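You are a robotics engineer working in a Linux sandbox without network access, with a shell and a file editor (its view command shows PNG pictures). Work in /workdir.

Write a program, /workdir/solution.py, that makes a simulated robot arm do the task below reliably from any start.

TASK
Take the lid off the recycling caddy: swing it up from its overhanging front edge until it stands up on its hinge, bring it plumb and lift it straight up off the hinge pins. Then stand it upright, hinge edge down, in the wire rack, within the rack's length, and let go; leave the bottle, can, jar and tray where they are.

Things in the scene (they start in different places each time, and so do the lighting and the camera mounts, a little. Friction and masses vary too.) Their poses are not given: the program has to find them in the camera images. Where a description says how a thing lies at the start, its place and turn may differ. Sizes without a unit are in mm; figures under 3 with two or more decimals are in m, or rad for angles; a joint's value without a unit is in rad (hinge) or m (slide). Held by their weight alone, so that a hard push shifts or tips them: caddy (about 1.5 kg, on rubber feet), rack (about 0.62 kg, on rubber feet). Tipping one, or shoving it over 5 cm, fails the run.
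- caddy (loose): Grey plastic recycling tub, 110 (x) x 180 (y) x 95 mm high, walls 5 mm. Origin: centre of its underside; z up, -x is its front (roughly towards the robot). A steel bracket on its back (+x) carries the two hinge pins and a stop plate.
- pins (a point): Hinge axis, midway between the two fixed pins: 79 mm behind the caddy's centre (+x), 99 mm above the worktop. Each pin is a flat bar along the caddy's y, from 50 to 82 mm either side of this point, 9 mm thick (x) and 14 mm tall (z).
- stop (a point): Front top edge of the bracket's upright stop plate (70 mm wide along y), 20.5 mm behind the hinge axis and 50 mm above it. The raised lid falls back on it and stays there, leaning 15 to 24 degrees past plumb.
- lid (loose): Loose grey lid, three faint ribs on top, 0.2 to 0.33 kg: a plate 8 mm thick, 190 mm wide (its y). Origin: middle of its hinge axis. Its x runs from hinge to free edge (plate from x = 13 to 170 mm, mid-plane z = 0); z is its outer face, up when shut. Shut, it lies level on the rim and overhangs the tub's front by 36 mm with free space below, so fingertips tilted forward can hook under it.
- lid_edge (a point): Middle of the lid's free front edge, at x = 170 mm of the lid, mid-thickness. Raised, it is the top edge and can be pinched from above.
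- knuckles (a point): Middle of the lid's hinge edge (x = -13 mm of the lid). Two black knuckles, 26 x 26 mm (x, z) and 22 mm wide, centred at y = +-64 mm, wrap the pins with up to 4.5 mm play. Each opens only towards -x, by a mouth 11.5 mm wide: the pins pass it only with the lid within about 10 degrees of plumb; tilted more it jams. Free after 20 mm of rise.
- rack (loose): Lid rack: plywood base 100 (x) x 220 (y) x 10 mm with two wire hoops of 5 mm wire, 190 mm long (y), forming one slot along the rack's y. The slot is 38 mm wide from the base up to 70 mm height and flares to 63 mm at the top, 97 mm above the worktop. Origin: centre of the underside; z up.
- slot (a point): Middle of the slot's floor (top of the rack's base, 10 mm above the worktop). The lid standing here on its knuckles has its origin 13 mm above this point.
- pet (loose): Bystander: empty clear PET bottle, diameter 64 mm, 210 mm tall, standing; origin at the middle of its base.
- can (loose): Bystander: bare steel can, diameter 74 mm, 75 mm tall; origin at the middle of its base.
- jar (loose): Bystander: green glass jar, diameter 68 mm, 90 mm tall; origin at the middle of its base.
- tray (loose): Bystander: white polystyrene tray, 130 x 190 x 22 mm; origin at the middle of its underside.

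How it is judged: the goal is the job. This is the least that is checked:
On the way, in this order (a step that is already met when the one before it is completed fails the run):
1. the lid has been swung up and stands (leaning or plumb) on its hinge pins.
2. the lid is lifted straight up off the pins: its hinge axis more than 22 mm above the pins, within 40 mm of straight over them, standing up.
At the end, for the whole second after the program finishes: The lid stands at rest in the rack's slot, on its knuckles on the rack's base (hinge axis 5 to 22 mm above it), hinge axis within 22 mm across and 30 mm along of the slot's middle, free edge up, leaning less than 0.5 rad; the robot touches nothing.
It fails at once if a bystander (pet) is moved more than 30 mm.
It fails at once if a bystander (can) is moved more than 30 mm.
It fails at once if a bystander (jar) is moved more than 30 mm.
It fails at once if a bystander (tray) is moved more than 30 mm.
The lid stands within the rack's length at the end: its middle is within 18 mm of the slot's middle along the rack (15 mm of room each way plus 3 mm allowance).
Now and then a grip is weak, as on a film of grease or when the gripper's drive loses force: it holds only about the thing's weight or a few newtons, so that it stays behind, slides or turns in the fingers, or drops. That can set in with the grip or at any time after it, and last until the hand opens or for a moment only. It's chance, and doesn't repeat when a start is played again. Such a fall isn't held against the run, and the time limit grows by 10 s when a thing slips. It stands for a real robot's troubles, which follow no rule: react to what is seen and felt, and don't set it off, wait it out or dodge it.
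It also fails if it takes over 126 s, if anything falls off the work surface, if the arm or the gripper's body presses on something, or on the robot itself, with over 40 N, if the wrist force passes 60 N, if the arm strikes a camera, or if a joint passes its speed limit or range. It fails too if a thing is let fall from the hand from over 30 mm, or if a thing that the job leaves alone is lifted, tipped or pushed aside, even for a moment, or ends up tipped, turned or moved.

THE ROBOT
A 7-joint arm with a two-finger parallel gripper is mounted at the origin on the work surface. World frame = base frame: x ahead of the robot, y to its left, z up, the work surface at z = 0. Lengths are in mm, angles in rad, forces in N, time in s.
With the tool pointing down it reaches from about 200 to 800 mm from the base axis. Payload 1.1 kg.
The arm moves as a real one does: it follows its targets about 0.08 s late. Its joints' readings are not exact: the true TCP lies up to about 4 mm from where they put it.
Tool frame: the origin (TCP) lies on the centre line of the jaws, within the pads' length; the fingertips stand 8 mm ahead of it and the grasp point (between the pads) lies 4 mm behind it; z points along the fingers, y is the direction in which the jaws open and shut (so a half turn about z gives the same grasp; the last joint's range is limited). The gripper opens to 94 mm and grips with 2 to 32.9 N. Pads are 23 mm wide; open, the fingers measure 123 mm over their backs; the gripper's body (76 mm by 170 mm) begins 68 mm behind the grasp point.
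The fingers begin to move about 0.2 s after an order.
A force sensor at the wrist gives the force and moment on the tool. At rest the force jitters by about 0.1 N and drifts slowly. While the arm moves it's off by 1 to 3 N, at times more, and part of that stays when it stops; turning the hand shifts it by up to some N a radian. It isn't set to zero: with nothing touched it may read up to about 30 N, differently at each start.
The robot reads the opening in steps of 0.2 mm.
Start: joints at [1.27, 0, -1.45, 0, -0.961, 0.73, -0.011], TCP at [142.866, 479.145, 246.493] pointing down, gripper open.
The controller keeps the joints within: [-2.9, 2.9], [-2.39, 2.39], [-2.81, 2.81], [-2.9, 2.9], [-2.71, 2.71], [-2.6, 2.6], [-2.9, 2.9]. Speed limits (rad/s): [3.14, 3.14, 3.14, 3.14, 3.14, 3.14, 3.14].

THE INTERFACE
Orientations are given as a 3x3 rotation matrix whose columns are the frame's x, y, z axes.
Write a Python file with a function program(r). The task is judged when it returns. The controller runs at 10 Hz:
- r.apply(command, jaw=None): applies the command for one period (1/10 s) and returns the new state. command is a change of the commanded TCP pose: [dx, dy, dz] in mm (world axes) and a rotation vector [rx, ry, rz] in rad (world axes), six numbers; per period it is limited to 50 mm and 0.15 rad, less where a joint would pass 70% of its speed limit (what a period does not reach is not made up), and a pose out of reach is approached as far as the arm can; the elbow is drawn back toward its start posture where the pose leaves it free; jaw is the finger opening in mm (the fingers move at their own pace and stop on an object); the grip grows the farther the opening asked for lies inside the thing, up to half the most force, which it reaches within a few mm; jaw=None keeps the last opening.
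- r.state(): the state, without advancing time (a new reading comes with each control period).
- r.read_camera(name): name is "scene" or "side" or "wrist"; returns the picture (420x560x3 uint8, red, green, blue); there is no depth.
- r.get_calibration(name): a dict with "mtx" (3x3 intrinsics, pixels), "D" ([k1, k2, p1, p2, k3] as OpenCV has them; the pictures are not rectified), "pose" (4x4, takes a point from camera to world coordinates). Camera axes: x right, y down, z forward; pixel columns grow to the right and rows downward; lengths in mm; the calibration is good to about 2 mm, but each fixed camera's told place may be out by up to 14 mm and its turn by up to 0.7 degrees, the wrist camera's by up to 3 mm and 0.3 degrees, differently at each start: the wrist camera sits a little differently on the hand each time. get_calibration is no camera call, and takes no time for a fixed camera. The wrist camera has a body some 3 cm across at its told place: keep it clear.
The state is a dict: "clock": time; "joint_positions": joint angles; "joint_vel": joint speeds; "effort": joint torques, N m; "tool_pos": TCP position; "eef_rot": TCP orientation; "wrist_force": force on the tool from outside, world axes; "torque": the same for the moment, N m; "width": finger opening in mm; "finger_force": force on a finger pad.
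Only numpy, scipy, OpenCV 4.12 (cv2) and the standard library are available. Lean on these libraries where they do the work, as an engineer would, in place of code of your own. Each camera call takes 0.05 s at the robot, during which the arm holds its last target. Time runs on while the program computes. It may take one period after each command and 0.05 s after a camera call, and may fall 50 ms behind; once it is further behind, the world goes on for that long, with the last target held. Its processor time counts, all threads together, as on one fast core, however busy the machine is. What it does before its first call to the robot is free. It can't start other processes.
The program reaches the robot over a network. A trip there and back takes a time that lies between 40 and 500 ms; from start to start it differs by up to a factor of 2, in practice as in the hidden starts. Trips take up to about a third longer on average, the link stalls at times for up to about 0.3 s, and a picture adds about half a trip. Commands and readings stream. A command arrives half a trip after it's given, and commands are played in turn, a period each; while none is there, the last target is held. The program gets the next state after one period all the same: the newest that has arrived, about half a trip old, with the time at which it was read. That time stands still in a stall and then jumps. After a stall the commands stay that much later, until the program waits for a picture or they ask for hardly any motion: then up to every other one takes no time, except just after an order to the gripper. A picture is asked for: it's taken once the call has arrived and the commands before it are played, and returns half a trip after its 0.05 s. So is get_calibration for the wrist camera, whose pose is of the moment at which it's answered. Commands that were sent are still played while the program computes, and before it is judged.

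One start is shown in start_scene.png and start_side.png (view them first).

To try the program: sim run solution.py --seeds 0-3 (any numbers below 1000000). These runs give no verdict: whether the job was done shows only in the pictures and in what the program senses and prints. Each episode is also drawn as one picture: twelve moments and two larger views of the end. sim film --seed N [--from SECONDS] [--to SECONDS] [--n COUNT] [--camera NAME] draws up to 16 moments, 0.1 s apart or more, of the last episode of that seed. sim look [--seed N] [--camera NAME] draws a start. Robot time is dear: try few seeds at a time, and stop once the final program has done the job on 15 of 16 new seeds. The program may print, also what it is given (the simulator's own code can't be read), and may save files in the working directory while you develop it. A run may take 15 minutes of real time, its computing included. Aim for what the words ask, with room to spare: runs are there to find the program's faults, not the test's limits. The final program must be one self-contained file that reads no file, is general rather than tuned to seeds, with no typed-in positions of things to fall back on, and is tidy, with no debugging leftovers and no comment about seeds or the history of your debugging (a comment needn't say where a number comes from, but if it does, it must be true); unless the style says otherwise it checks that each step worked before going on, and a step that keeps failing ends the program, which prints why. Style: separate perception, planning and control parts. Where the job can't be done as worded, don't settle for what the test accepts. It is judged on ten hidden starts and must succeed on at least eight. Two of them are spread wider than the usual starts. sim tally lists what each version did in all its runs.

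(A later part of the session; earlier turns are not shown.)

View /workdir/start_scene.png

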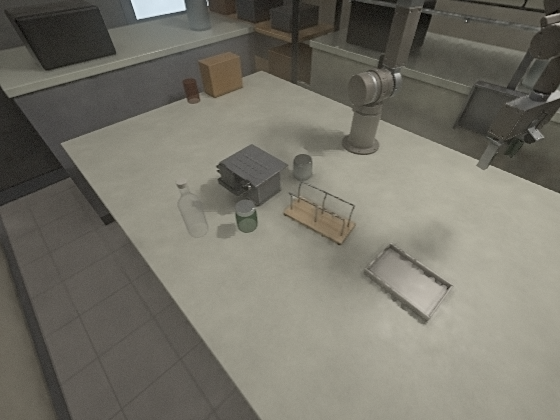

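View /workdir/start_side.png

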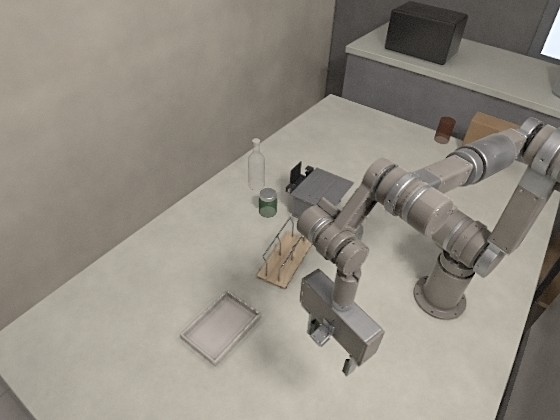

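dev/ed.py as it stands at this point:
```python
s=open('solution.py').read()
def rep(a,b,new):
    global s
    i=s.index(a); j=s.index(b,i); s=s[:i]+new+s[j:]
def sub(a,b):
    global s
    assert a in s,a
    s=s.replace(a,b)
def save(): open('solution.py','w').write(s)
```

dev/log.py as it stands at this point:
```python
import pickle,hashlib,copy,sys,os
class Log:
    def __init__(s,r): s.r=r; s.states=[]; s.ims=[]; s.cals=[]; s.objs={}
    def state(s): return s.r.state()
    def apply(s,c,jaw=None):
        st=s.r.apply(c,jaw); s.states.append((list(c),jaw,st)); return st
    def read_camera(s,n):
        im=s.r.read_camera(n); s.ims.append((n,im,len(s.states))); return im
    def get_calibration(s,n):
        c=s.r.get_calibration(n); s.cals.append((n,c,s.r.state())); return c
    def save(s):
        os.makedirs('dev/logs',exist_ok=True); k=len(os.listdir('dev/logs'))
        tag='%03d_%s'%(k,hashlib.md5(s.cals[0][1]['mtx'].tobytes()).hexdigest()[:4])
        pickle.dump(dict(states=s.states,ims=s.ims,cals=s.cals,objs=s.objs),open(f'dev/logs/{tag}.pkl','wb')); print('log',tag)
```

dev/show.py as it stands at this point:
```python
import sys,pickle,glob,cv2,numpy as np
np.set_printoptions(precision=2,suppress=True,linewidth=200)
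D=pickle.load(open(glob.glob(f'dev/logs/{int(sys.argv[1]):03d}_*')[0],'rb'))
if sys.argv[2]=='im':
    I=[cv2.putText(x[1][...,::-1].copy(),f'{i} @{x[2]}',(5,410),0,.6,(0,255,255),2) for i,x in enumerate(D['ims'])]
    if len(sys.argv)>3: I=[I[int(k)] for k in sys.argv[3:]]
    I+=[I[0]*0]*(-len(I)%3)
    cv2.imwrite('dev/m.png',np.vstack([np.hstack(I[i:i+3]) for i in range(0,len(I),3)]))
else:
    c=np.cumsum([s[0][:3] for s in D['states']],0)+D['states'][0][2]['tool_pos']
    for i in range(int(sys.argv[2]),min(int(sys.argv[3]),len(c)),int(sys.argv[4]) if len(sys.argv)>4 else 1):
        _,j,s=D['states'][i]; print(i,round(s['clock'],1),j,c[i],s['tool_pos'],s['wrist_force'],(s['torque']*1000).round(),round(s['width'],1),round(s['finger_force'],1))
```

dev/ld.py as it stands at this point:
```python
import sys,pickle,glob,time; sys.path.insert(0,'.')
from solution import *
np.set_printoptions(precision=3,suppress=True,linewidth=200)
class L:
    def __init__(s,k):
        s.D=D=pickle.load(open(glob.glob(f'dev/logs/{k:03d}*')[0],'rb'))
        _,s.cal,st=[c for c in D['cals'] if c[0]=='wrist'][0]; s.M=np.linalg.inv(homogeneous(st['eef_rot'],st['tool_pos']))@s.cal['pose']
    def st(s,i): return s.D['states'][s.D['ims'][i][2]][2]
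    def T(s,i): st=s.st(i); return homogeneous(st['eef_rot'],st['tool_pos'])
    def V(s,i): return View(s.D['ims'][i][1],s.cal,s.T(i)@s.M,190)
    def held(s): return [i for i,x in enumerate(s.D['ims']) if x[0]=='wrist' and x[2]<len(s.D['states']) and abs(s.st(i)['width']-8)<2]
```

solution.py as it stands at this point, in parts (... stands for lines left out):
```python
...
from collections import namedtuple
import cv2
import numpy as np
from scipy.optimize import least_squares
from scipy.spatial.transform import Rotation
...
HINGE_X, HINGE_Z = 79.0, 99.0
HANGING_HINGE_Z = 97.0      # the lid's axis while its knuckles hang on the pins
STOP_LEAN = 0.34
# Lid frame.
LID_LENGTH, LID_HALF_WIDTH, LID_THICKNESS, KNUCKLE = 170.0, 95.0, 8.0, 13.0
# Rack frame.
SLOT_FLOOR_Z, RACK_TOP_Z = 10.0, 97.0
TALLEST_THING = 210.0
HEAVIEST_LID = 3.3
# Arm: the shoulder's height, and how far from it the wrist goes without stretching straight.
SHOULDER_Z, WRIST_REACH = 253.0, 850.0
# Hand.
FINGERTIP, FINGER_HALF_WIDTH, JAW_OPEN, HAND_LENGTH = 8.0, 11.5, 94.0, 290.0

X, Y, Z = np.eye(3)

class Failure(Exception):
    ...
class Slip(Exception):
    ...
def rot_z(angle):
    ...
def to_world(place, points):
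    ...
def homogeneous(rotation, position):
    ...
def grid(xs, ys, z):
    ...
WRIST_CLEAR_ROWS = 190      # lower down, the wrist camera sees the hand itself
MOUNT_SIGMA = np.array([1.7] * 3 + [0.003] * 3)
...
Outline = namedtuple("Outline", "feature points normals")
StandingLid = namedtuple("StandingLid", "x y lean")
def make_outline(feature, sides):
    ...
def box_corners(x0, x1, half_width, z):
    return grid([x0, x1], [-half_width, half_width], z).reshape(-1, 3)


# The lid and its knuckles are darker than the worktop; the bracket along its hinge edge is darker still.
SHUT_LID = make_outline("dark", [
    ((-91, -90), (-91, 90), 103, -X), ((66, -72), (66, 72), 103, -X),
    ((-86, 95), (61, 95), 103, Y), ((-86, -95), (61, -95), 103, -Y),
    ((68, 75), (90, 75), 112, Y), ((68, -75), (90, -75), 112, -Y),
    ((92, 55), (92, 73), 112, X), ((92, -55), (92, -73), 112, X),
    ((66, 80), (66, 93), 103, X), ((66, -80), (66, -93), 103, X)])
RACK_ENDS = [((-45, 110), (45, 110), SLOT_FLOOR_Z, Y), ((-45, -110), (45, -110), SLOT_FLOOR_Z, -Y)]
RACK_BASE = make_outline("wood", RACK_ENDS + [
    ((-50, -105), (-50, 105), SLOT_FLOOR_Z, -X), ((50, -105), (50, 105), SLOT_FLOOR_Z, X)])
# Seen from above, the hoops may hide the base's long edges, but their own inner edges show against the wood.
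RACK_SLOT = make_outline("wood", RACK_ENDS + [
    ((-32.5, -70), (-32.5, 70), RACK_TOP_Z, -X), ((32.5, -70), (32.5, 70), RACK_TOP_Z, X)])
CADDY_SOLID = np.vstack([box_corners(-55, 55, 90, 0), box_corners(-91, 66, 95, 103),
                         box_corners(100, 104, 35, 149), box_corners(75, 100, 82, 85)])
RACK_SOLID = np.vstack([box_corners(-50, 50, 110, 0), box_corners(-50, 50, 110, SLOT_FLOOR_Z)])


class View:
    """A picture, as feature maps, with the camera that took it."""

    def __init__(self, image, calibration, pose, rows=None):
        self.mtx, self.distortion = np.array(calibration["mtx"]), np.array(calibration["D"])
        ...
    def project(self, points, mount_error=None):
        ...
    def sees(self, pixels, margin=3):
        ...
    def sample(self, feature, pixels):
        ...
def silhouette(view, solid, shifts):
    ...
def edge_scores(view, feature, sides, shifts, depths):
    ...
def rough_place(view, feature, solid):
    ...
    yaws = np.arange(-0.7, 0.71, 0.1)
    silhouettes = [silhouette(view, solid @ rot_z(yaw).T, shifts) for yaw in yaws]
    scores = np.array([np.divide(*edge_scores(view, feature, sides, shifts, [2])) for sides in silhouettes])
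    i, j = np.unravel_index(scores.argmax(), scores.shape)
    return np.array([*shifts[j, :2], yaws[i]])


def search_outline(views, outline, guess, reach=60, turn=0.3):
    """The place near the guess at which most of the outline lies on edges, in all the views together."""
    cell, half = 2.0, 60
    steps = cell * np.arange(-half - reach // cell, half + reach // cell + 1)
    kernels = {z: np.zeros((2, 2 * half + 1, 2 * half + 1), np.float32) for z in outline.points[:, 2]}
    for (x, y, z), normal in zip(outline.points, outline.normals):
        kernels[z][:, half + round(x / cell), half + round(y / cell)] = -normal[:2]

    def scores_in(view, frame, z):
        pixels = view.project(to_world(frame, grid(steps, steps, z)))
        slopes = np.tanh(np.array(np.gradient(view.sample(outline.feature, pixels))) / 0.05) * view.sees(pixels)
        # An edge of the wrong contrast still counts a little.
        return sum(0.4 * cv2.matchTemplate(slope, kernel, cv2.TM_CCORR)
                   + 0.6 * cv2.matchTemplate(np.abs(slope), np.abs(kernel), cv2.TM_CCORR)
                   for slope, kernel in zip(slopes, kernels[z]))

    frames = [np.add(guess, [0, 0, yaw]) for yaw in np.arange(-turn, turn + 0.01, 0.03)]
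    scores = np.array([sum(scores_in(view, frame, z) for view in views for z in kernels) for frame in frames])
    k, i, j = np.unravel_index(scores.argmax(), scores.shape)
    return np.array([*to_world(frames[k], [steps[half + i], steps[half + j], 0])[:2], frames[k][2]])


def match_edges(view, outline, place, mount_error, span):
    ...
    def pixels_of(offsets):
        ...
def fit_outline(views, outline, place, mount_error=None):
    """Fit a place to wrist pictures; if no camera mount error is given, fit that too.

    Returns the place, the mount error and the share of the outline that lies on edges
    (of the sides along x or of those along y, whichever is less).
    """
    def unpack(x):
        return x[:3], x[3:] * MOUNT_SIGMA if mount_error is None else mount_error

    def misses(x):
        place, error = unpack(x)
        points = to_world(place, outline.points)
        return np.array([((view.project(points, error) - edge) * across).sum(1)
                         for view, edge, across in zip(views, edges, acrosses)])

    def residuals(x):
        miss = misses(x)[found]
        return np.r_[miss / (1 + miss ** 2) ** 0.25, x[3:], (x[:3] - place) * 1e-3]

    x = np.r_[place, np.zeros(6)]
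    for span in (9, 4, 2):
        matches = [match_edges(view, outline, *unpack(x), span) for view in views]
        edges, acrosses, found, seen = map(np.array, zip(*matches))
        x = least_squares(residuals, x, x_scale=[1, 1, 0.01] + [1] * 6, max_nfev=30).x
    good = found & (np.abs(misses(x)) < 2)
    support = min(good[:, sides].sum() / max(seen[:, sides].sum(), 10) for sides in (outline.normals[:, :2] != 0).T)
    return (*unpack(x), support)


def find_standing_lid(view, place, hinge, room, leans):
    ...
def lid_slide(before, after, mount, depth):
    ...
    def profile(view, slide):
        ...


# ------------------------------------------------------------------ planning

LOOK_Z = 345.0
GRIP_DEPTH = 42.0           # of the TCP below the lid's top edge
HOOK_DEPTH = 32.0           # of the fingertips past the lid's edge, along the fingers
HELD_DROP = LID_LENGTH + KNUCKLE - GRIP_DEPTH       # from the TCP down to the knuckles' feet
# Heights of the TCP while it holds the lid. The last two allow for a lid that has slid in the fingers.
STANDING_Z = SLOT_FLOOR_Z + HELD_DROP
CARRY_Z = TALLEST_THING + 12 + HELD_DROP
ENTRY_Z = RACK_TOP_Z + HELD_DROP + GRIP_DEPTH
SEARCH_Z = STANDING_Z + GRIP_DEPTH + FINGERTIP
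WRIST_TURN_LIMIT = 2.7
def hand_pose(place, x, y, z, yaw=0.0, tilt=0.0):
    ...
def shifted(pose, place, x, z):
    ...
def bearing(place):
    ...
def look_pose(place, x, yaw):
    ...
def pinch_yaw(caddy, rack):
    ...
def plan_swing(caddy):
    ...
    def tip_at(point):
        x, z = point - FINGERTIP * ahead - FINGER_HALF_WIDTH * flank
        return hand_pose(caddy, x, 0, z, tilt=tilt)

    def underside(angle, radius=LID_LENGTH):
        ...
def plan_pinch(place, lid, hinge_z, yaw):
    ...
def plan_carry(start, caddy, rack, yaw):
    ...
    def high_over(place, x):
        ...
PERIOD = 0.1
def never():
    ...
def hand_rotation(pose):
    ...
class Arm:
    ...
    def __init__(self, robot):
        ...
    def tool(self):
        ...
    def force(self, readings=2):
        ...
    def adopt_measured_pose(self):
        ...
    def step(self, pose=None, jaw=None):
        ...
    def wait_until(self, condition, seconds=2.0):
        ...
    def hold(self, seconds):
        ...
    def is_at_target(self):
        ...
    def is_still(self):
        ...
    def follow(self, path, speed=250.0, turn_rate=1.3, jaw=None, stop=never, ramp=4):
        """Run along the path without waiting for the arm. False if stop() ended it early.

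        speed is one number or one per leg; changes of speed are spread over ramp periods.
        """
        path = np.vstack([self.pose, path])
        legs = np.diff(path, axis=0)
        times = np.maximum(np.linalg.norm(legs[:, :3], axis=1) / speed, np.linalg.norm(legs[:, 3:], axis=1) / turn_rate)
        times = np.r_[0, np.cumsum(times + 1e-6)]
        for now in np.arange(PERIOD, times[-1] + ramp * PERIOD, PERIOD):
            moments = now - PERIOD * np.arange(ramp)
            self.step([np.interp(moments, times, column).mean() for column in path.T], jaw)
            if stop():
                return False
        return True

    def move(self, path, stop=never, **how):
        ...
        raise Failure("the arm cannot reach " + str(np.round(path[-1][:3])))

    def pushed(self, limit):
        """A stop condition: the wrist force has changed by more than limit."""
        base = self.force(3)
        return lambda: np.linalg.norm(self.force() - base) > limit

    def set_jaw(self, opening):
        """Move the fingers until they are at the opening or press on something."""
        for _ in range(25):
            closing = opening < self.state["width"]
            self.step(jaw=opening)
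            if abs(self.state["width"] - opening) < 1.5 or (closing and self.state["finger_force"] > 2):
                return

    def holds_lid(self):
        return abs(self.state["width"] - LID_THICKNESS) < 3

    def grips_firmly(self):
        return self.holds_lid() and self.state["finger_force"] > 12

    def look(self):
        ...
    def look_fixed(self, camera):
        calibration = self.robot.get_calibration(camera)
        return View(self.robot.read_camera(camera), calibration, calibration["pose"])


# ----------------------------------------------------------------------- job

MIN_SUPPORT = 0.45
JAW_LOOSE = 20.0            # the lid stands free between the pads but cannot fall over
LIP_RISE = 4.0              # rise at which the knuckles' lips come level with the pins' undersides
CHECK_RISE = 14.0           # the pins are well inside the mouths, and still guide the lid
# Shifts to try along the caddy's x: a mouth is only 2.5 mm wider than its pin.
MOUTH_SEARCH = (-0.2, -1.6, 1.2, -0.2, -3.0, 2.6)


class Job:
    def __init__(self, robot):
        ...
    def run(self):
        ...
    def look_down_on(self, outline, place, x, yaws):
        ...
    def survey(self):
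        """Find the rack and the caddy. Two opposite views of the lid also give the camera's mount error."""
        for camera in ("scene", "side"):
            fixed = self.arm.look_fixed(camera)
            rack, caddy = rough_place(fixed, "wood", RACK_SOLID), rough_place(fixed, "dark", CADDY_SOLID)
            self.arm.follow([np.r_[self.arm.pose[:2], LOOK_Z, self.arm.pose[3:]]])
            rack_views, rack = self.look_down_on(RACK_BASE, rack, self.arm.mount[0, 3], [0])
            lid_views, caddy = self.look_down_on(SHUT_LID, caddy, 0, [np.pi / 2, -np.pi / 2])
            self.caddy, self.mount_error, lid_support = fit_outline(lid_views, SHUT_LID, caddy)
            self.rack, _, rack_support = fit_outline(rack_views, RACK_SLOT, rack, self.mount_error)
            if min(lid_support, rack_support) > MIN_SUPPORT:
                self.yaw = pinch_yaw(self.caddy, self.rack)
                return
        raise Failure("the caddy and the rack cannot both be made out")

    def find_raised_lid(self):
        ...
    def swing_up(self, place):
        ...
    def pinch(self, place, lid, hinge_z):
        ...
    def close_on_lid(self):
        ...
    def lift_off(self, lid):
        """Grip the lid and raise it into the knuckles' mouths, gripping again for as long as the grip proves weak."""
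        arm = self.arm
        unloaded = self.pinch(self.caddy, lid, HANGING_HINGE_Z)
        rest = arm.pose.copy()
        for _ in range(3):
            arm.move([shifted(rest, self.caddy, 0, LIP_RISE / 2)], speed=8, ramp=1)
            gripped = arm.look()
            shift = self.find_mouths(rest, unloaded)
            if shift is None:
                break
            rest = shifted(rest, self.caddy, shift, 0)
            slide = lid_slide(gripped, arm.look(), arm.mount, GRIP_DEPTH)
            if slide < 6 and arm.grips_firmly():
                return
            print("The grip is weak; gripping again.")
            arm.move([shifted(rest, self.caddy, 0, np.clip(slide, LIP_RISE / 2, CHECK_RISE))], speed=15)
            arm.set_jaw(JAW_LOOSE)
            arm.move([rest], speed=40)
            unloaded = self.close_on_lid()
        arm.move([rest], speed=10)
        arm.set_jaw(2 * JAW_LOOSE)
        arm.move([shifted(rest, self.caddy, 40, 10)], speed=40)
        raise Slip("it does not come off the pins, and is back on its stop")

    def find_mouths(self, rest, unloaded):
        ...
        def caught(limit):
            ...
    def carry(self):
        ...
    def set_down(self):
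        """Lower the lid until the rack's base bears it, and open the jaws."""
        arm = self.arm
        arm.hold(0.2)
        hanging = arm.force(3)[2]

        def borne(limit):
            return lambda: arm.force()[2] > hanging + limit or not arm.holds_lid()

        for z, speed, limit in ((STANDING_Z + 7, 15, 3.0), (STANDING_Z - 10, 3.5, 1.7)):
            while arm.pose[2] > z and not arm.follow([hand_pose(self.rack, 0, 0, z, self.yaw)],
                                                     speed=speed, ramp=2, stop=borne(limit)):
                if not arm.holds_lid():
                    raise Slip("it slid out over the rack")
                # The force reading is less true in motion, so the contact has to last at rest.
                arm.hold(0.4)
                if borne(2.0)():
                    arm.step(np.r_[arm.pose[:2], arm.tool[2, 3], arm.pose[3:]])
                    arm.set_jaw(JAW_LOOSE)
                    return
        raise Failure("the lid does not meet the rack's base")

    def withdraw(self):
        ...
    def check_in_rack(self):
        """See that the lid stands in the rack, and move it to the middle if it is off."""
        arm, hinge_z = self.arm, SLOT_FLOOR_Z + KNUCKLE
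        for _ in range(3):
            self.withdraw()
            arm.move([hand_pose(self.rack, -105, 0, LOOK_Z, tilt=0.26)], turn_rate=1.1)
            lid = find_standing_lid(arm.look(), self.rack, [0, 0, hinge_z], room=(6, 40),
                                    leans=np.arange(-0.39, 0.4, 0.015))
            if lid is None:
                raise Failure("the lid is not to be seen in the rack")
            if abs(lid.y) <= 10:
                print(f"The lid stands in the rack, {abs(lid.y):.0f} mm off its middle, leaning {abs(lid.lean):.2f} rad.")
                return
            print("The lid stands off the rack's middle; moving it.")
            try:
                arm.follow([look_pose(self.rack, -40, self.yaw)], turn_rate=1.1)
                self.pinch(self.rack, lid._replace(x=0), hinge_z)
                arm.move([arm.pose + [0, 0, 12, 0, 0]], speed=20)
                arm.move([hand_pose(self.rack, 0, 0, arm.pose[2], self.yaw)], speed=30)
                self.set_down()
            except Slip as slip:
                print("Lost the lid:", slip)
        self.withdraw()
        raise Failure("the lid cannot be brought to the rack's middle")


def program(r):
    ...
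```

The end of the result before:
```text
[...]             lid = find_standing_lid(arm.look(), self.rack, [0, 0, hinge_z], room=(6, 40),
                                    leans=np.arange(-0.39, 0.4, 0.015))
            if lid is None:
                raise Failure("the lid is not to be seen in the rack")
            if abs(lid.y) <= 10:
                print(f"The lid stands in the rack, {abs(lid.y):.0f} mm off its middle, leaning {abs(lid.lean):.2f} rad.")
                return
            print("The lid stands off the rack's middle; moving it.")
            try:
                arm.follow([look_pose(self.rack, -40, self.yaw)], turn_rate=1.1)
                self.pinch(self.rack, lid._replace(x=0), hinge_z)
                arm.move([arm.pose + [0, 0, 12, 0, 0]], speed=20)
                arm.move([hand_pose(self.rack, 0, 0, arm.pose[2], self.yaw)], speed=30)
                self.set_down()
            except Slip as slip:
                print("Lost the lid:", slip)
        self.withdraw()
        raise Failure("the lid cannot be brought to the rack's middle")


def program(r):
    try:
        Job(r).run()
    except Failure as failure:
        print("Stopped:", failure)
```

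```bash
cd /workdir; python3 - <<'E'
import sys; sys.path.insert(0,'dev')
from ed import *
rep("    def set_jaw","    def holds_lid",'''    def set_jaw(self, opening):
        """Move the fingers until they are at the opening or press on the lid."""
        def is_done():
            pressing = opening < LID_THICKNESS and self.holds_lid() and self.state["finger_force"] > 2
            return pressing or abs(self.state["width"] - opening) < 1.5

        self.step(jaw=opening)
        self.wait_until(is_done, 2.5)

''')
sub('''        raise Failure("the lid does not meet the rack's base")\n''','''        print("No contact felt down to below the rack's base: the lid must be sliding in the fingers.")
        arm.set_jaw(JAW_LOOSE)
''')
sub('''TALLEST_THING = 210.0
HEAVIEST_LID = 3.3
''','''# The bottle's height, and the most that the lid weighs.
TALLEST_THING, HEAVIEST_LID = 210.0, 3.3
''')
sub('''                print(f"The lid stands in the rack, {abs(lid.y):.0f} mm off its middle, leaning {abs(lid.lean):.2f} rad.")''','''                print(f"The lid stands in the rack: {abs(lid.y):.0f} mm off its middle, lean {abs(lid.lean):.2f} rad.")''')
sub('''raise it into the knuckles' mouths, gripping again for as long as the grip proves weak.''','''raise it until the pins are in the knuckles' mouths; grip again if the grip is weak.''')
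sub("        times = np.maximum(np.linalg.norm(legs[:, :3], axis=1) / speed, np.linalg.norm(legs[:, 3:], axis=1) / turn_rate)\n        times = np.r_[0, np.cumsum(times + 1e-6)]","        lengths, turns = np.linalg.norm(legs[:, :3], axis=1), np.linalg.norm(legs[:, 3:], axis=1)\n        times = np.r_[0, np.cumsum(np.maximum(lengths / speed, turns / turn_rate) + 1e-6)]")
save()
E
awk 'length>120{print FNR}' solution.py; sim run solution.py --seeds 100-107
```

```text
seed 100: ran (57.39 s, 0.52 s of it while the program computed)
  peaks (forces smoothed over 0.04 s; joint_speed as a share of its limit): {'wrist_N': 9.32, 'joint_speed': 0.5}
  printed:
    The lid stands in the rack: 2 mm off its middle, lean 0.01 rad.
seed 101: ran (56.88 s, 0.55 s of it while the program computed)
  peaks (forces smoothed over 0.04 s; joint_speed as a share of its limit): {'wrist_N': 9.1, 'joint_speed': 0.68}
  printed:
    The lid stands in the rack: 2 mm off its middle, lean 0.03 rad.
seed 102: ran (54.79 s, 0.49 s of it while the program computed)
  peaks (forces smoothed over 0.04 s; joint_speed as a share of its limit): {'wrist_N': 8.34, 'joint_speed': 0.49}
  printed:
    The lid stands in the rack: 0 mm off its middle, lean 0.03 rad.
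seed 103: ran (53.03 s, 0.46 s of it while the program computed)
  peaks (forces smoothed over 0.04 s; joint_speed as a share of its limit): {'wrist_N': 7.85, 'joint_speed': 0.64}
  printed:
    The lid stands in the rack: 0 mm off its middle, lean 0.06 rad.
seed 104: ran (58.48 s, 0.56 s of it while the program computed)
  peaks (forces smoothed over 0.04 s; joint_speed as a share of its limit): {'wrist_N': 6.82, 'joint_speed': 0.48}
  printed:
    The lid stands in the rack: 2 mm off its middle, lean 0.05 rad.
seed 105: ran (58.17 s, 0.53 s of it while the program computed)
  peaks (forces smoothed over 0.04 s; joint_speed as a share of its limit): {'wrist_N': 3.97, 'joint_speed': 0.5}
  printed:
    The lid stands in the rack: 2 mm off its middle, lean 0.01 rad.
seed 106: ran (58.03 s, 0.53 s of it while the program computed)
  peaks (forces smoothed over 0.04 s; joint_speed as a share of its limit): {'wrist_N': 10.65, 'joint_speed': 0.64}
  printed:
    The lid stands in the rack: 0 mm off its middle, lean 0.03 rad.
seed 107: ran (58.87 s, 0.58 s of it while the program computed)
  peaks (forces smoothed over 0.04 s; joint_speed as a share of its limit): {'wrist_N': 9.15, 'joint_speed': 0.44}
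  printed:
    The lid stands in the rack: 2 mm off its middle, lean 0.08 rad.
seed 100 drawn, picture: /workdir/pics/film_31_100.png
seed 101 drawn, picture: /workdir/pics/film_31_101.png
seed 102 drawn, picture: /workdir/pics/film_31_102.png
seed 103 drawn, picture: /workdir/pics/film_31_103.png
seed 104 drawn, picture: /workdir/pics/film_31_104.png
seed 105 drawn, picture: /workdir/pics/film_31_105.png
seed 106 drawn, picture: /workdir/pics/film_31_106.png
seed 107 drawn, picture: /workdir/pics/film_31_107.png
8 run
```

```bash
cd /workdir; cat > dev/ends.py <<'E'
import cv2,numpy as np,sys,glob
o=[]
for s in sys.argv[1:]:
    im=cv2.imread(sorted(glob.glob(f'pics/film_*_{s}.png'))[-1])
    a,b=im[0:225,0:300],im[450:675,900:1200]
    z=lambda x:cv2.resize(x[50:200,60:270],None,fx=1.6,fy=1.6,interpolation=cv2.INTER_CUBIC)
    w=im[675:915,100:500]
    o.append(cv2.putText(np.hstack([z(a),z(b),w]),s,(5,230),0,.8,(0,255,255),2))
cv2.imwrite('dev/m.png',np.vstack([np.hstack(o[i:i+2]) for i in range(0,len(o),2)]))
E
python3 dev/ends.py 100 101 102 103 104 105 106 107; cp dev/m.png dev/a.png; sim run solution.py --seeds 108-115 | grep -v drawn; python3 dev/ends.py 108 109 110 111 112 113 114 115
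```

View /workdir/dev/a.png

View /workdir/dev/m.png

```text
seed 108: ran (56.85 s, 0.53 s of it while the program computed)
  peaks (forces smoothed over 0.04 s; joint_speed as a share of its limit): {'wrist_N': 8.37, 'joint_speed': 0.43}
  printed:
    The lid stands in the rack: 2 mm off its middle, lean 0.01 rad.
seed 109: ran (67.54 s, 0.57 s of it while the program computed)
  peaks (forces smoothed over 0.04 s; joint_speed as a share of its limit): {'wrist_N': 8.84, 'joint_speed': 0.7}
  printed:
    The grip is weak; gripping again.
    The lid stands in the rack: 2 mm off its middle, lean 0.06 rad.
seed 110: ran (57.48 s, 1.02 s of it while the program computed)
  peaks (forces smoothed over 0.04 s; joint_speed as a share of its limit): {'wrist_N': 8.73, 'joint_speed': 0.66}
  printed:
    The lid stands in the rack: 0 mm off its middle, lean 0.01 rad.
seed 111: ran (78.82 s, 1.09 s of it while the program computed)
  peaks (forces smoothed over 0.04 s; joint_speed as a share of its limit): {'wrist_N': 11.14, 'joint_speed': 0.44}
  printed:
    The lid stands in the rack: 0 mm off its middle, lean 0.01 rad.
seed 112: ran (59.58 s, 0.47 s of it while the program computed)
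  peaks (forces smoothed over 0.04 s; joint_speed as a share of its limit): {'wrist_N': 3.41, 'joint_speed': 0.49}
  printed:
    The lid stands in the rack: 0 mm off its middle, lean 0.00 rad.
seed 113: ran (56.63 s, 0.6 s of it while the program computed)
  peaks (forces smoothed over 0.04 s; joint_speed as a share of its limit): {'wrist_N': 8.34, 'joint_speed': 0.51}
  printed:
    The lid stands in the rack: 2 mm off its middle, lean 0.03 rad.
seed 114: ran (55.05 s, 0.51 s of it while the program computed)
  peaks (forces smoothed over 0.04 s; joint_speed as a share of its limit): {'wrist_N': 9.33, 'joint_speed': 0.58}
  printed:
    The lid stands in the rack: 2 mm off its middle, lean 0.01 rad.
seed 115: ran (55.49 s, 0.58 s of it while the program computed)
  peaks (forces smoothed over 0.04 s; joint_speed as a share of its limit): {'wrist_N': 8.69, 'joint_speed': 0.54}
  printed:
    The lid stands in the rack: 2 mm off its middle, lean 0.01 rad.
8 run
```

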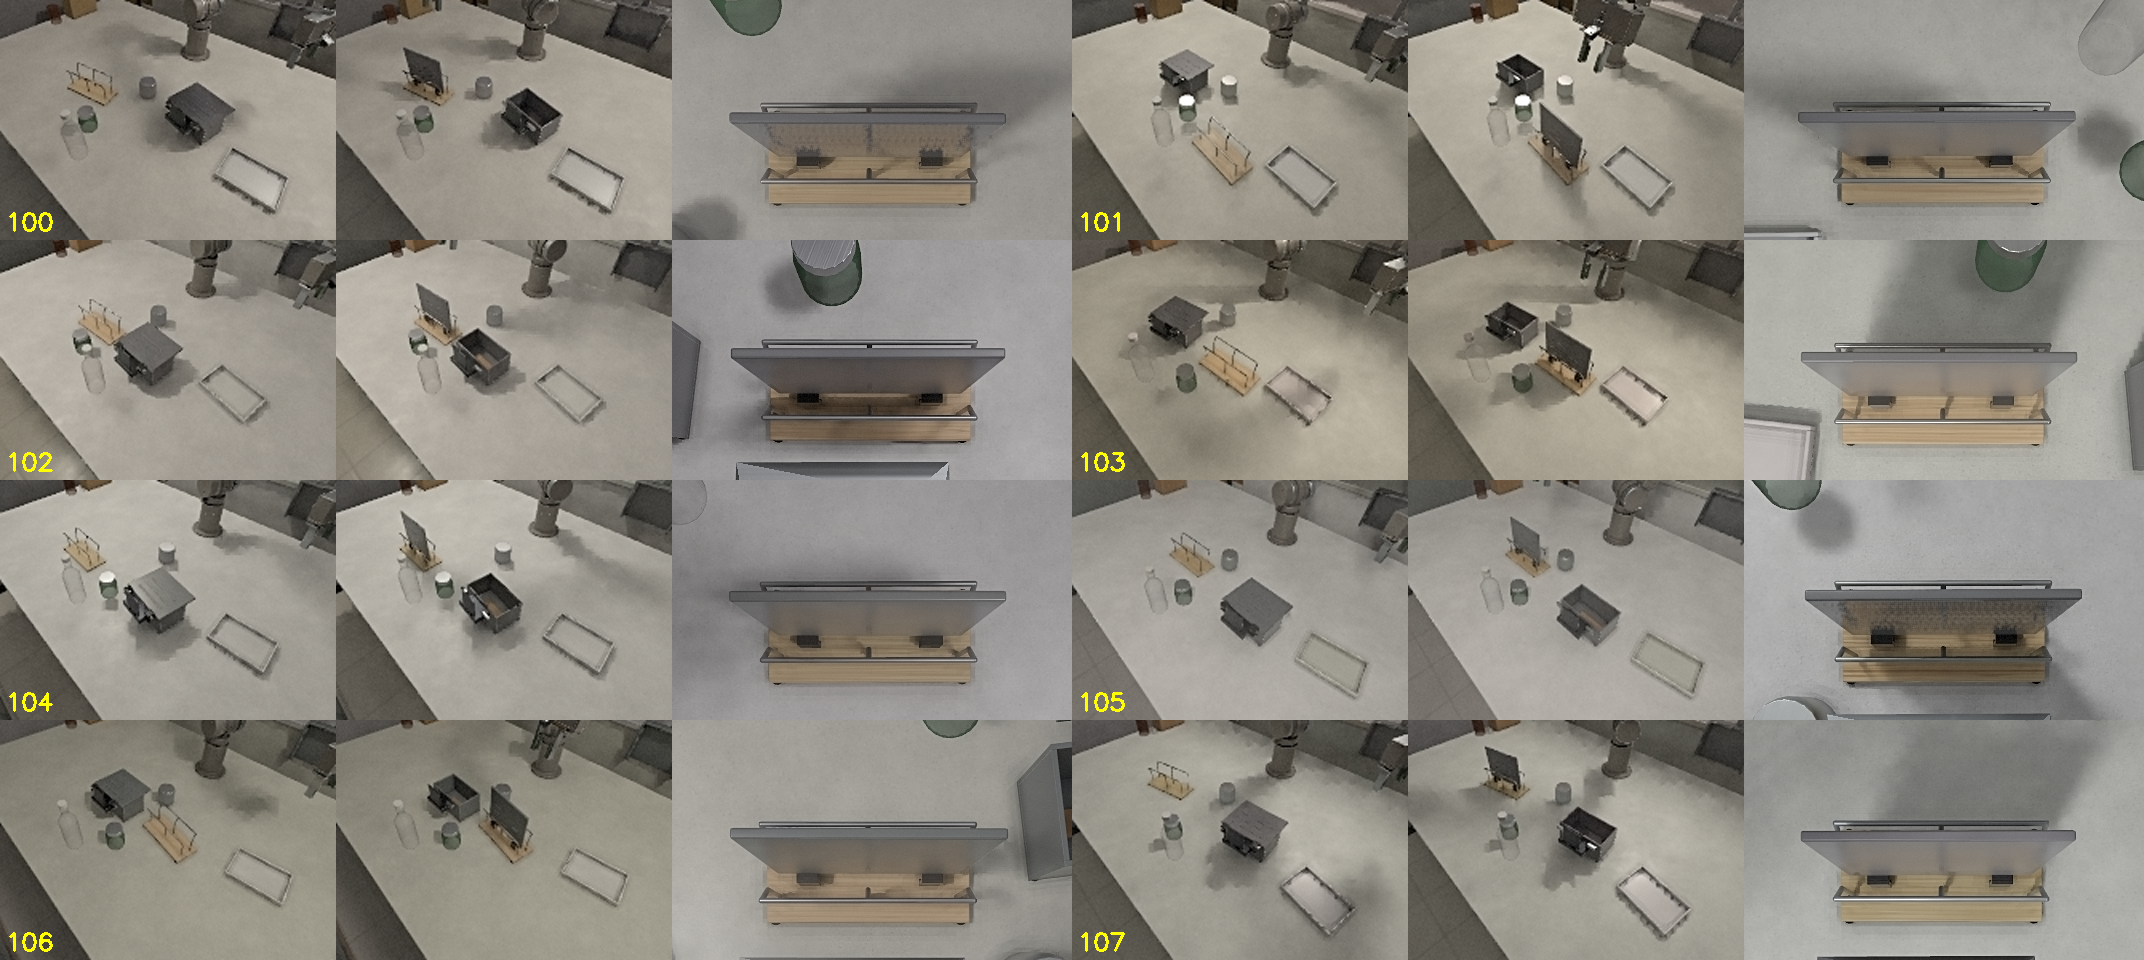

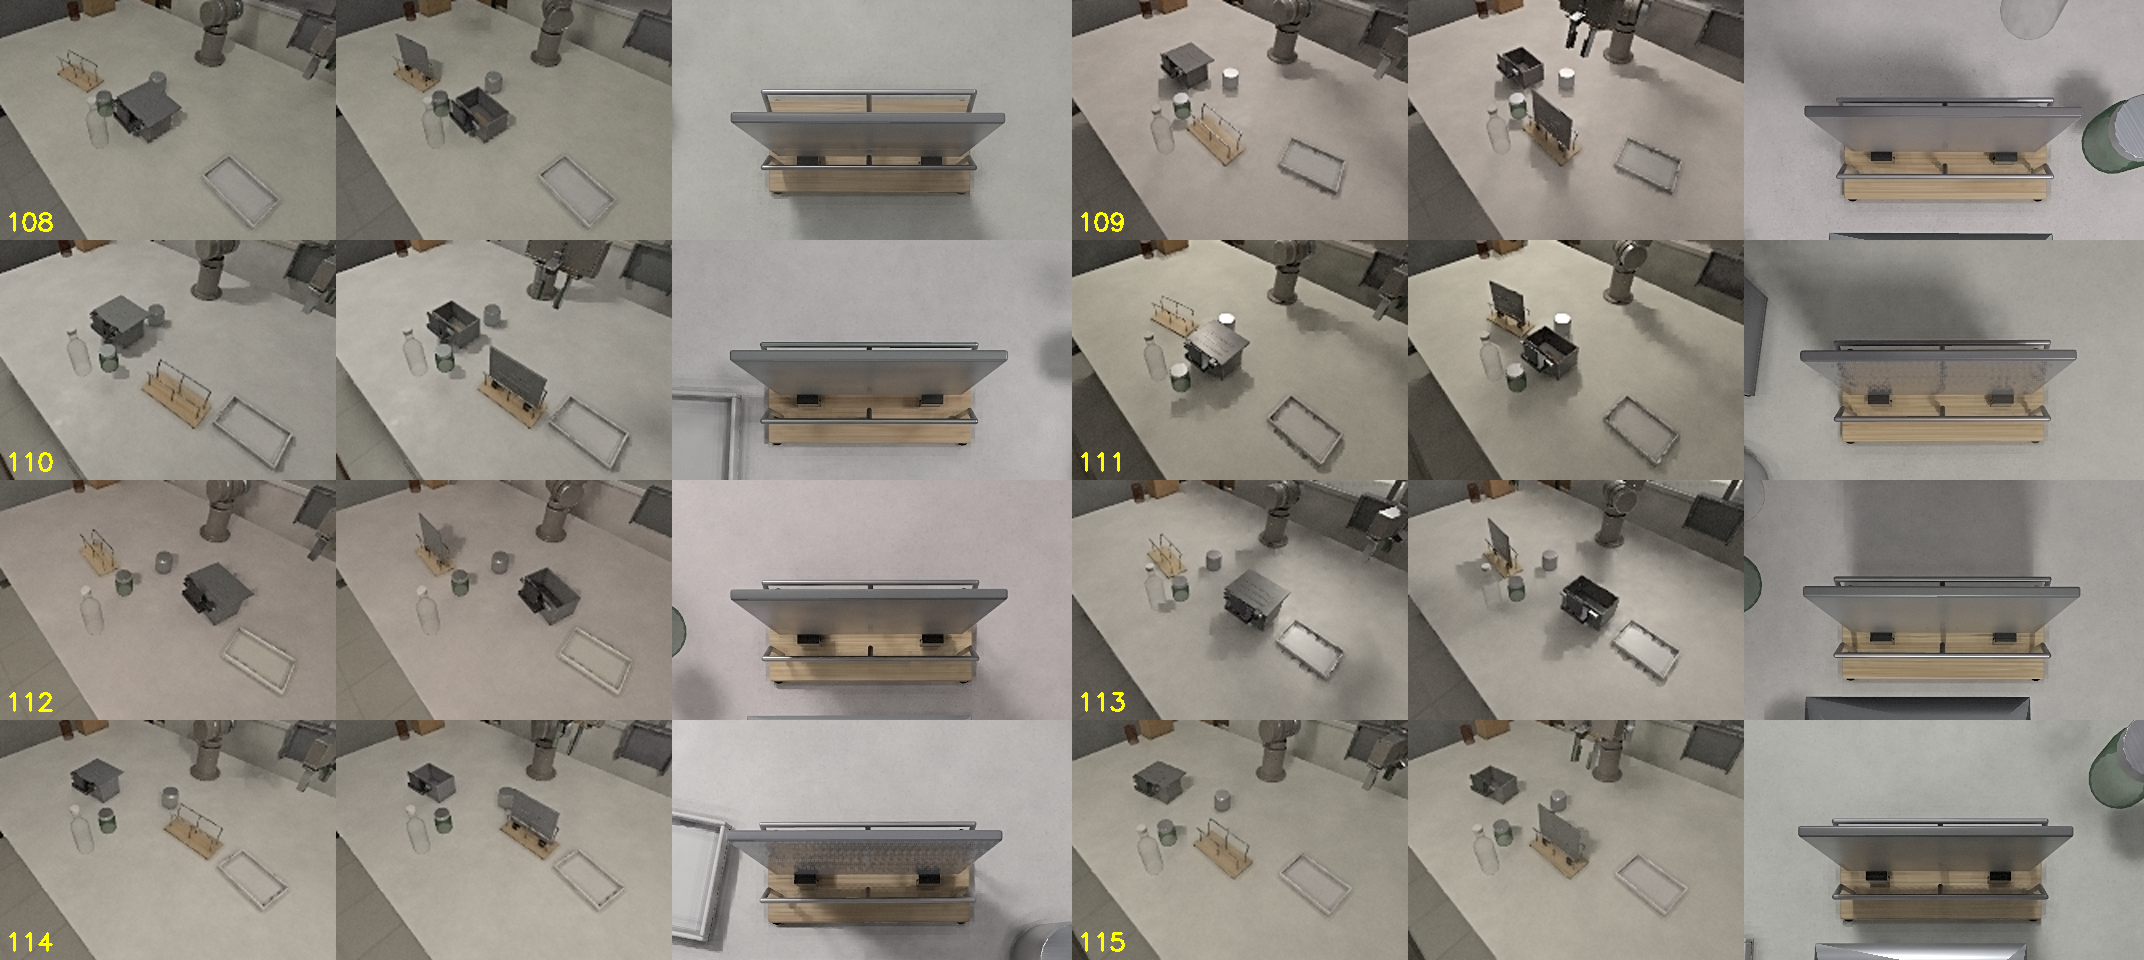

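```bash
cd /workdir; cat > dev/sv.py <<'E'
import sys; sys.path[:0]=['dev','.']
import numpy as np
np.set_printoptions(precision=3,suppress=True,linewidth=170)
import solution as S
from log import Log
def wrap(n):
    f=getattr(S,n)
    def g(*a,**k):
        o=f(*a,**k); print(n,o); return o
    setattr(S,n,g)
for n in('rough_place','search_outline','fit_outline'): wrap(n)
def program(r):
    r=Log(r)
    try: S.Job(r).survey()
    finally: r.save()
E
sim run dev/sv.py --seeds 108; sim run dev/sv.py --seeds 111; python3 dev/show.py 20 im 0 1 2; cp dev/m.png dev/a.png; python3 dev/show.py 21 im;  python3 -c "
import cv2,numpy as np
cv2.imwrite('dev/m.png',np.vstack([cv2.imread('dev/a.png'),cv2.imread('dev/m.png')]))"
```

View /workdir/dev/m.png

```text
seed 108: ran (15.17 s, 0.48 s of it while the program computed)
  peaks (forces smoothed over 0.04 s; joint_speed as a share of its limit): {'wrist_N': 0.91, 'joint_speed': 0.42}
  printed:
    rough_place [ 584.  -313.     0.2]
    rough_place [553. 107.  -0.]
    search_outline [ 596.165 -312.941    0.17 ]
    search_outline [560.608 102.297  -0.09 ]
    fit_outline (array([560.839, 105.531,  -0.068]), array([-0.234, -0.513, -2.288,  0.001, -0.   , -0.   ]), np.float64(0.9224137931034483))
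    fit_outline (array([ 591.131, -312.765,    0.17 ]), array([-0.234, -0.513, -2.288,  0.001, -0.   , -0.   ]), np.float64(0.5))
    log 020_7dd4
seed 108 drawn, picture: /workdir/pics/film_40_108.png
1 run
seed 111: ran (34.23 s, 1.43 s of it while the program computed)
  peaks (forces smoothed over 0.04 s; joint_speed as a share of its limit): {'wrist_N': 1.68, 'joint_speed': 0.42}
  printed:
    rough_place [ 556.  -197.     0.2]
    rough_place [558.   90.   -0.6]
    search_outline [ 559.947 -206.403    0.2  ]
    search_outline [549.744  47.528  -0.78 ]
    search_outline [557.679  23.507  -0.93 ]
    fit_outline (array([554.768,  25.506,  -0.955]), array([ 2.091, -0.055,  2.004, -0.001,  0.003,  0.   ]), np.float64(0.11688311688311688))
    fit_outline (array([ 557.551, -209.862,    0.208]), array([ 2.091, -0.055,  2.004, -0.001,  0.003,  0.   ]), np.float64(0.8709677419354839))
    rough_place [ 572.  -216.     0.2]
    rough_place [583.   87.    0.1]
    search_outline [ 557.855 -206.623    0.2  ]
    search_outline [566.48   93.861   0.07 ]
    fit_outline (array([565.608,  92.611,   0.071]), array([-0.07 ,  0.549, -1.854, -0.001, -0.002, -0.   ]), np.float64(0.9090909090909091))
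    fit_outline (array([ 556.288, -204.99 ,    0.206]), array([-0.07 ,  0.549, -1.854, -0.001, -0.002, -0.   ]), np.float64(0.8548387096774194))
    log 021_7dd4
seed 111 drawn, picture: /workdir/pics/film_41_111.png
1 run
```

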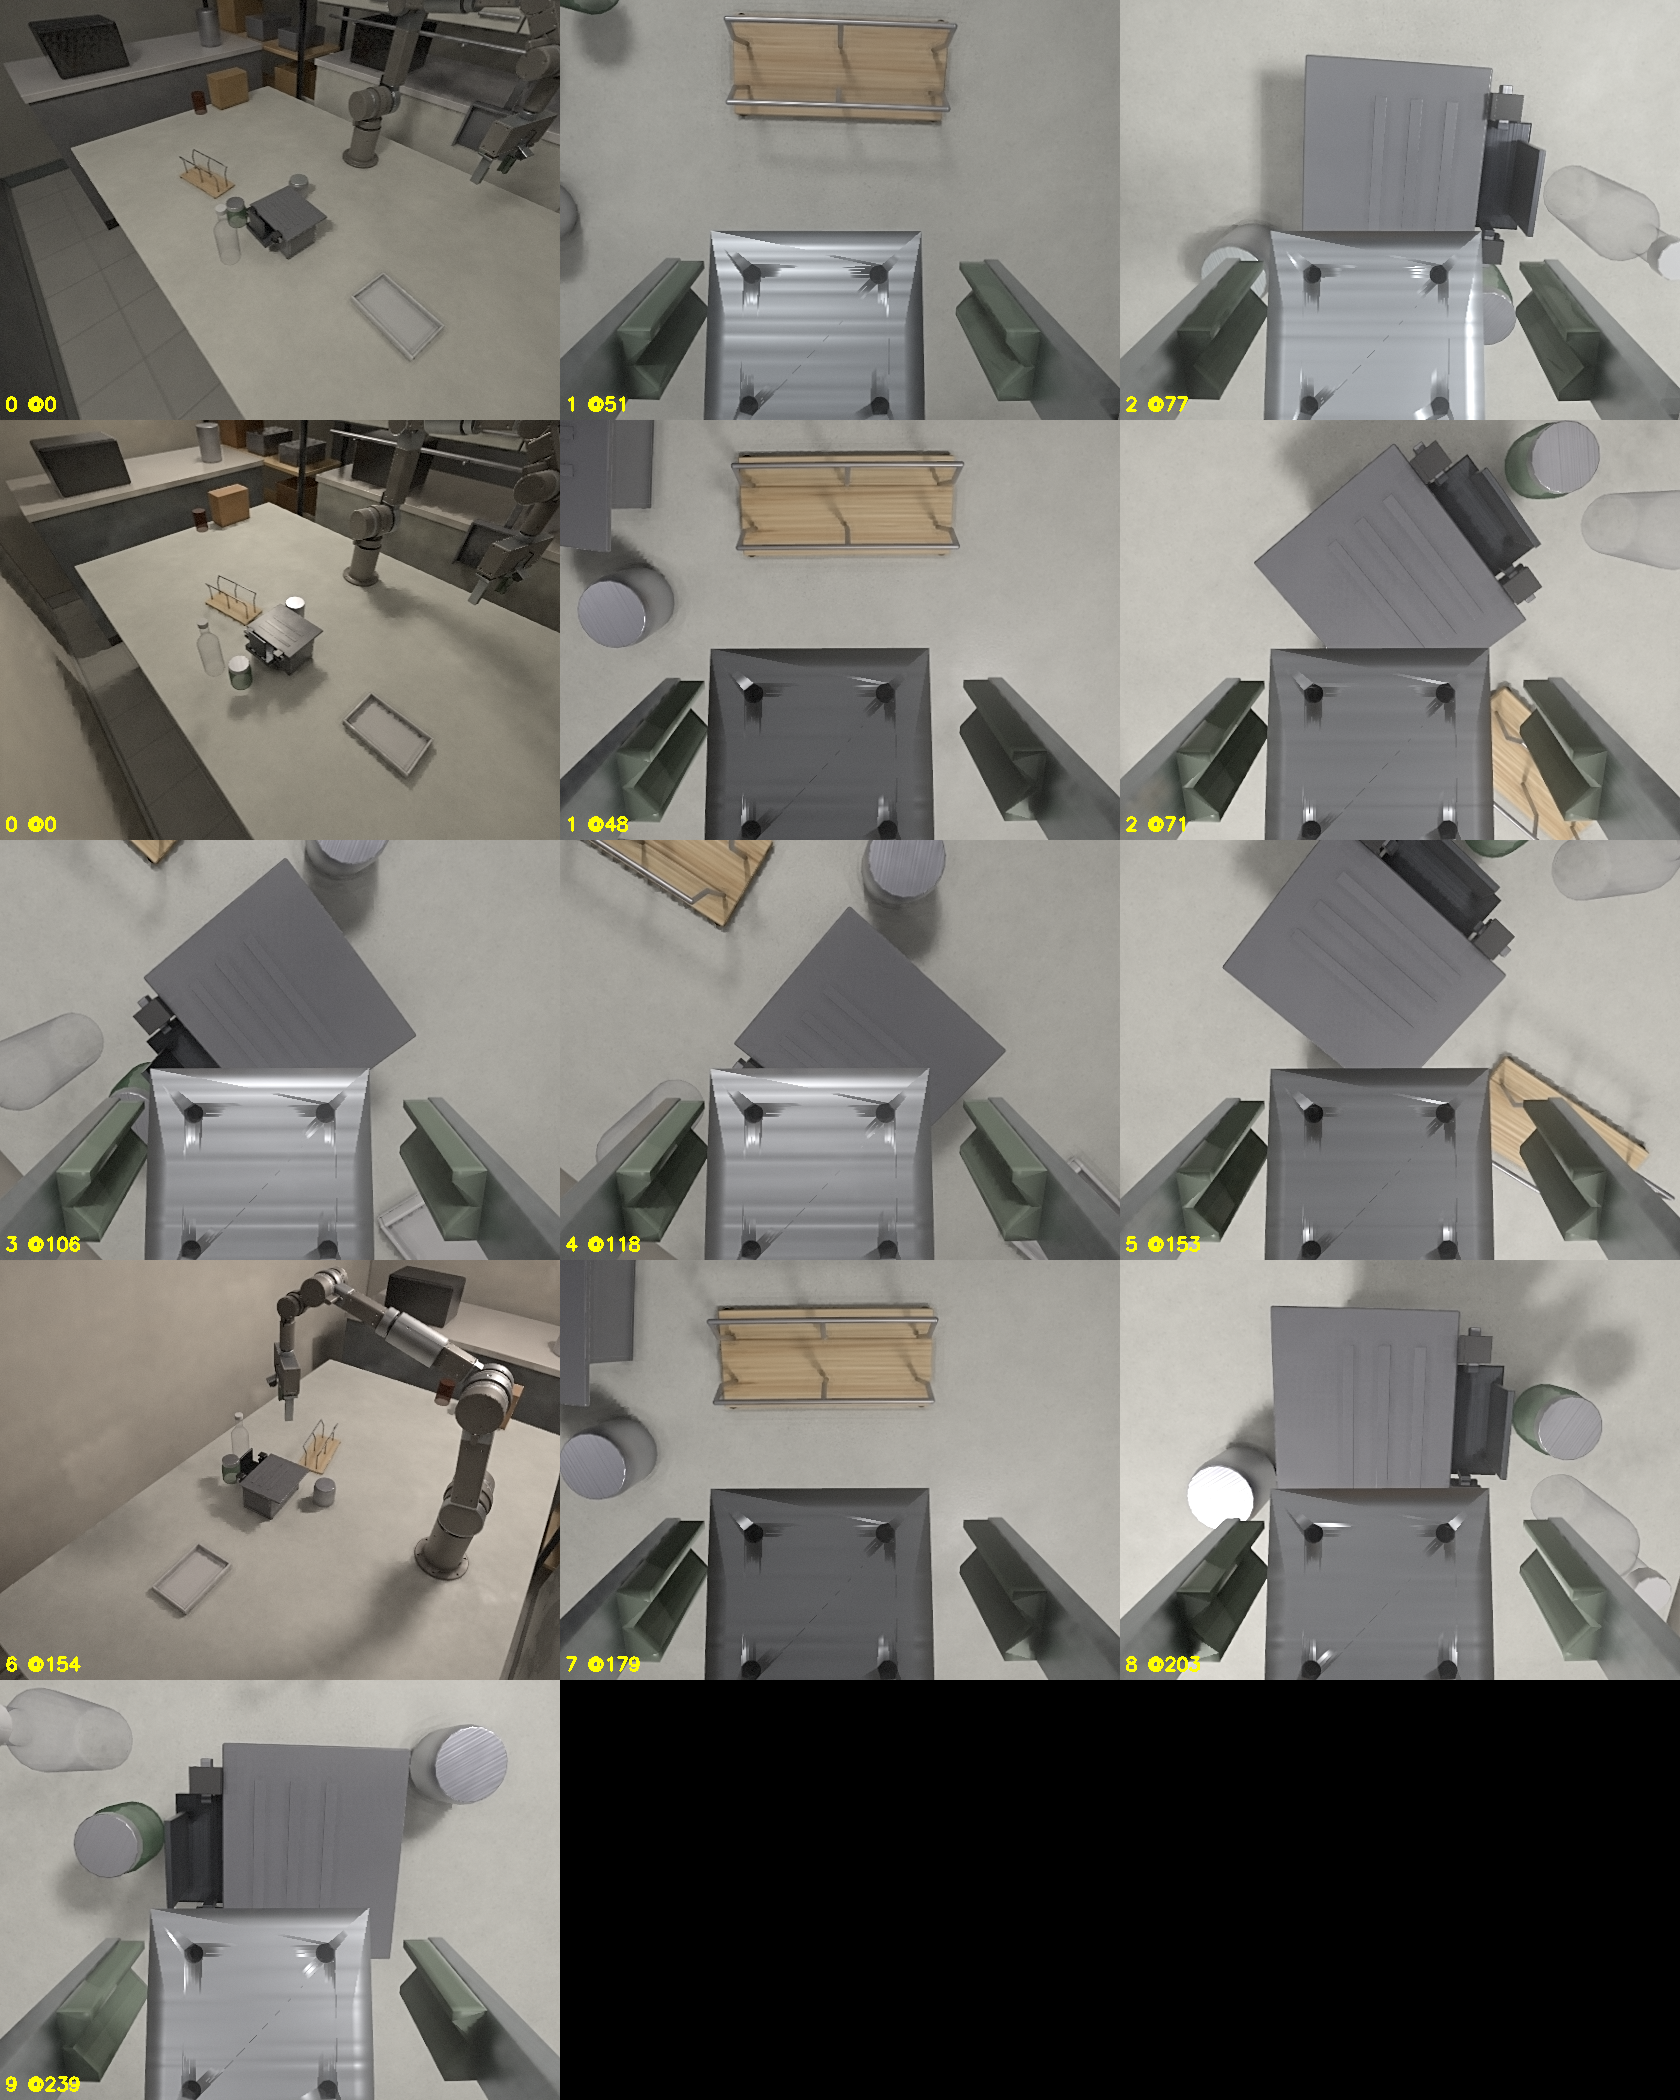

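```bash
cd /workdir; cp solution.py dev/v1.py; python3 - <<'E'
import sys; sys.path.insert(0,'dev')
from ed import *
rep("RACK_ENDS = ","CADDY_SOLID",'''# Seen from above, the hoops may hide the base's long edges, but their own inner edges show against the wood.
SLOT_SIDES = [((-45, 110), (45, 110), SLOT_FLOOR_Z, Y), ((-45, -110), (45, -110), SLOT_FLOOR_Z, -Y),
              ((-32.5, -70), (-32.5, 70), RACK_TOP_Z, -X), ((32.5, -70), (32.5, 70), RACK_TOP_Z, X)]
RACK_SLOT = make_outline("wood", SLOT_SIDES)
WHOLE_RACK = make_outline("wood", SLOT_SIDES + [
    ((-50, -105), (-50, 105), SLOT_FLOOR_Z, -X), ((50, -105), (50, 105), SLOT_FLOOR_Z, X)])
''')
sub("look_down_on(RACK_BASE","look_down_on(WHOLE_RACK")
sub("reach=60, turn=0.3)","reach=60, turn=0.75)")
sub("for span in (9, 4, 2)","for span in (6, 4, 2)")
sub("MIN_SUPPORT = 0.45\n","MIN_LID_SUPPORT = 0.45      # one of the lid's two ends may be lost against its shadow\nMIN_RACK_SUPPORT = 0.6      # both hoops have to fit\n")
sub("min(lid_support, rack_support) > MIN_SUPPORT","lid_support > MIN_LID_SUPPORT and rack_support > MIN_RACK_SUPPORT")
sub("        return hand_pose(caddy, x, 0, z, tilt=tilt)","        return hand_pose(caddy, x, np.copysign(HOOK_ASIDE, caddy[1]), z, tilt=tilt)")
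sub("HELD_DROP = LID","HOOK_ASIDE = 25.0           # from the lid's middle, away from the arm's base and the middle of the worktop\nHELD_DROP = LID")
save()
E
python3 - <<'E'
import sys; sys.path.insert(0,'dev')
from ld import *
rng=np.random.default_rng(0)
for k in range(2,22):
    l=L(k); c=l.D['cals'][[c[0] for c in l.D['cals']].index('scene')][1]; f=View(l.D['ims'][0][1],c,c['pose']); g=rough_place(f,'dark',CADDY_SOLID); gr=rough_place(f,'wood',RACK_SOLID)
    V=[l.V(2),l.V(3)]; p=search_outline(V,SHUT_LID,g); q,e,s=fit_outline(V,SHUT_LID,p)
    out=[]
    for n in range(4):
        r0=search_outline([l.V(1)],WHOLE_RACK,gr+(n>0)*rng.normal(size=3)*[8,8,.1]); r,_,sr=fit_outline([l.V(1)],RACK_SLOT,r0,e); out.append([*r,sr,*(r0-r)[:2]])
    out=np.array(out); print(k,q,round(s,2),'rack',out[0,:3],'spread',np.ptp(out[:,:3],axis=0),'sup',out[:,3].min().round(2),'search err',abs(out[:,4:]).max(0).round(1))
E
```

```text
2 [ 575.646 -171.405    0.198] 0.94 rack [408.028 221.2    -0.041] spread [0.016 0.014 0.   ] sup 0.9 search err [1.9 2.8]
3 [531.902 127.504  -0.214] 0.9 rack [ 563.537 -212.602    0.105] spread [0.01 0.04 0.  ] sup 0.84 search err [2.3 1.5]
4 [587.397 209.956  -0.183] 0.94 rack [ 534.239 -159.408   -0.2  ] spread [0.024 0.029 0.001] sup 0.79 search err [2.2 2.3]
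5 [538.527 119.668  -0.183] 0.91 rack [ 594.332 -275.976   -0.142] spread [0.013 0.028 0.   ] sup 0.87 search err [1.7 0.9]
6 [ 551.235 -144.22     0.037] 0.95 rack [572.261 208.499  -0.154] spread [0.021 0.044 0.   ] sup 0.87 search err [0.8 1. ]
7 [ 444.814 -285.105   -0.098] 0.97 rack [524.08  278.422  -0.2  ] spread [0.01  0.049 0.   ] sup 0.84 search err [3.4 3. ]
8 [498.329 269.856   0.125] 0.85 rack [442.933 -90.826  -0.063] spread [0.008 0.044 0.   ] sup 0.85 search err [1.1 0.5]
9 [ 473.284 -199.014    0.119] 0.92 rack [607.084  71.542   0.182] spread [0.005 0.028 0.   ] sup 0.71 search err [3.8 2.7]
10 [ 553.937 -243.56    -0.119] 0.97 rack [407.79  291.453   0.142] spread [0.006 0.025 0.   ] sup 0.9 search err [0.7 0.5]
11 [530.155 291.087  -0.054] 0.94 rack [ 653.712 -219.423   -0.076] spread [0.001 0.032 0.   ] sup 0.9 search err [1.  1.5]
12 [424.822 284.676  -0.209] 1.0 rack [ 383.27  -240.196   -0.166] spread [0.006 0.014 0.   ] sup 0.9 search err [3.2 2.8]
13 [484.757 142.112  -0.153] 0.96 rack [ 605.099 -150.627    0.149] spread [0.009 0.104 0.   ] sup 0.87 search err [1.8 2.8]
14 [ 468.992 -287.498   -0.143] 0.64 rack [604.283 269.673  -0.172] spread [0.029 0.134 0.   ] sup 0.84 search err [1.  1.1]
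15 [ 502.306 -274.819   -0.107] 0.94 rack [496.415 105.252  -0.22 ] spread [0.011 0.049 0.   ] sup 0.87 search err [2.1 4.2]
16 [ 469.126 -288.51    -0.142] 0.88 rack [603.345 269.857  -0.172] spread [0.018 0.064 0.   ] sup 0.82 search err [1.7 0.9]
17 [ 585.339 -175.334   -0.199] 0.95 rack [503.081 297.275   0.01 ] spread [0.002 0.043 0.   ] sup 0.89 search err [1.4 1.7]
18 [547.096 165.806  -0.182] 0.94 rack [ 454.32  -131.461   -0.174] spread [0.009 0.024 0.   ] sup 0.84 search err [1.3 1.9]
19 [ 563.242 -170.795    0.011] 0.99 rack [427.016 244.476   0.21 ] spread [0.021 0.053 0.   ] sup 0.82 search err [1.8 0.6]
20 [560.625 102.483  -0.069] 0.66 rack [ 600.939 -311.057    0.169] spread [0.004 0.027 0.   ] sup 0.87 search err [1.3 0.9]
21 [565.41   92.524   0.07 ] 0.97 rack [ 556.958 -205.573    0.207] spread [0.019 0.071 0.   ] sup 0.89 search err [2.2 1.2]
```

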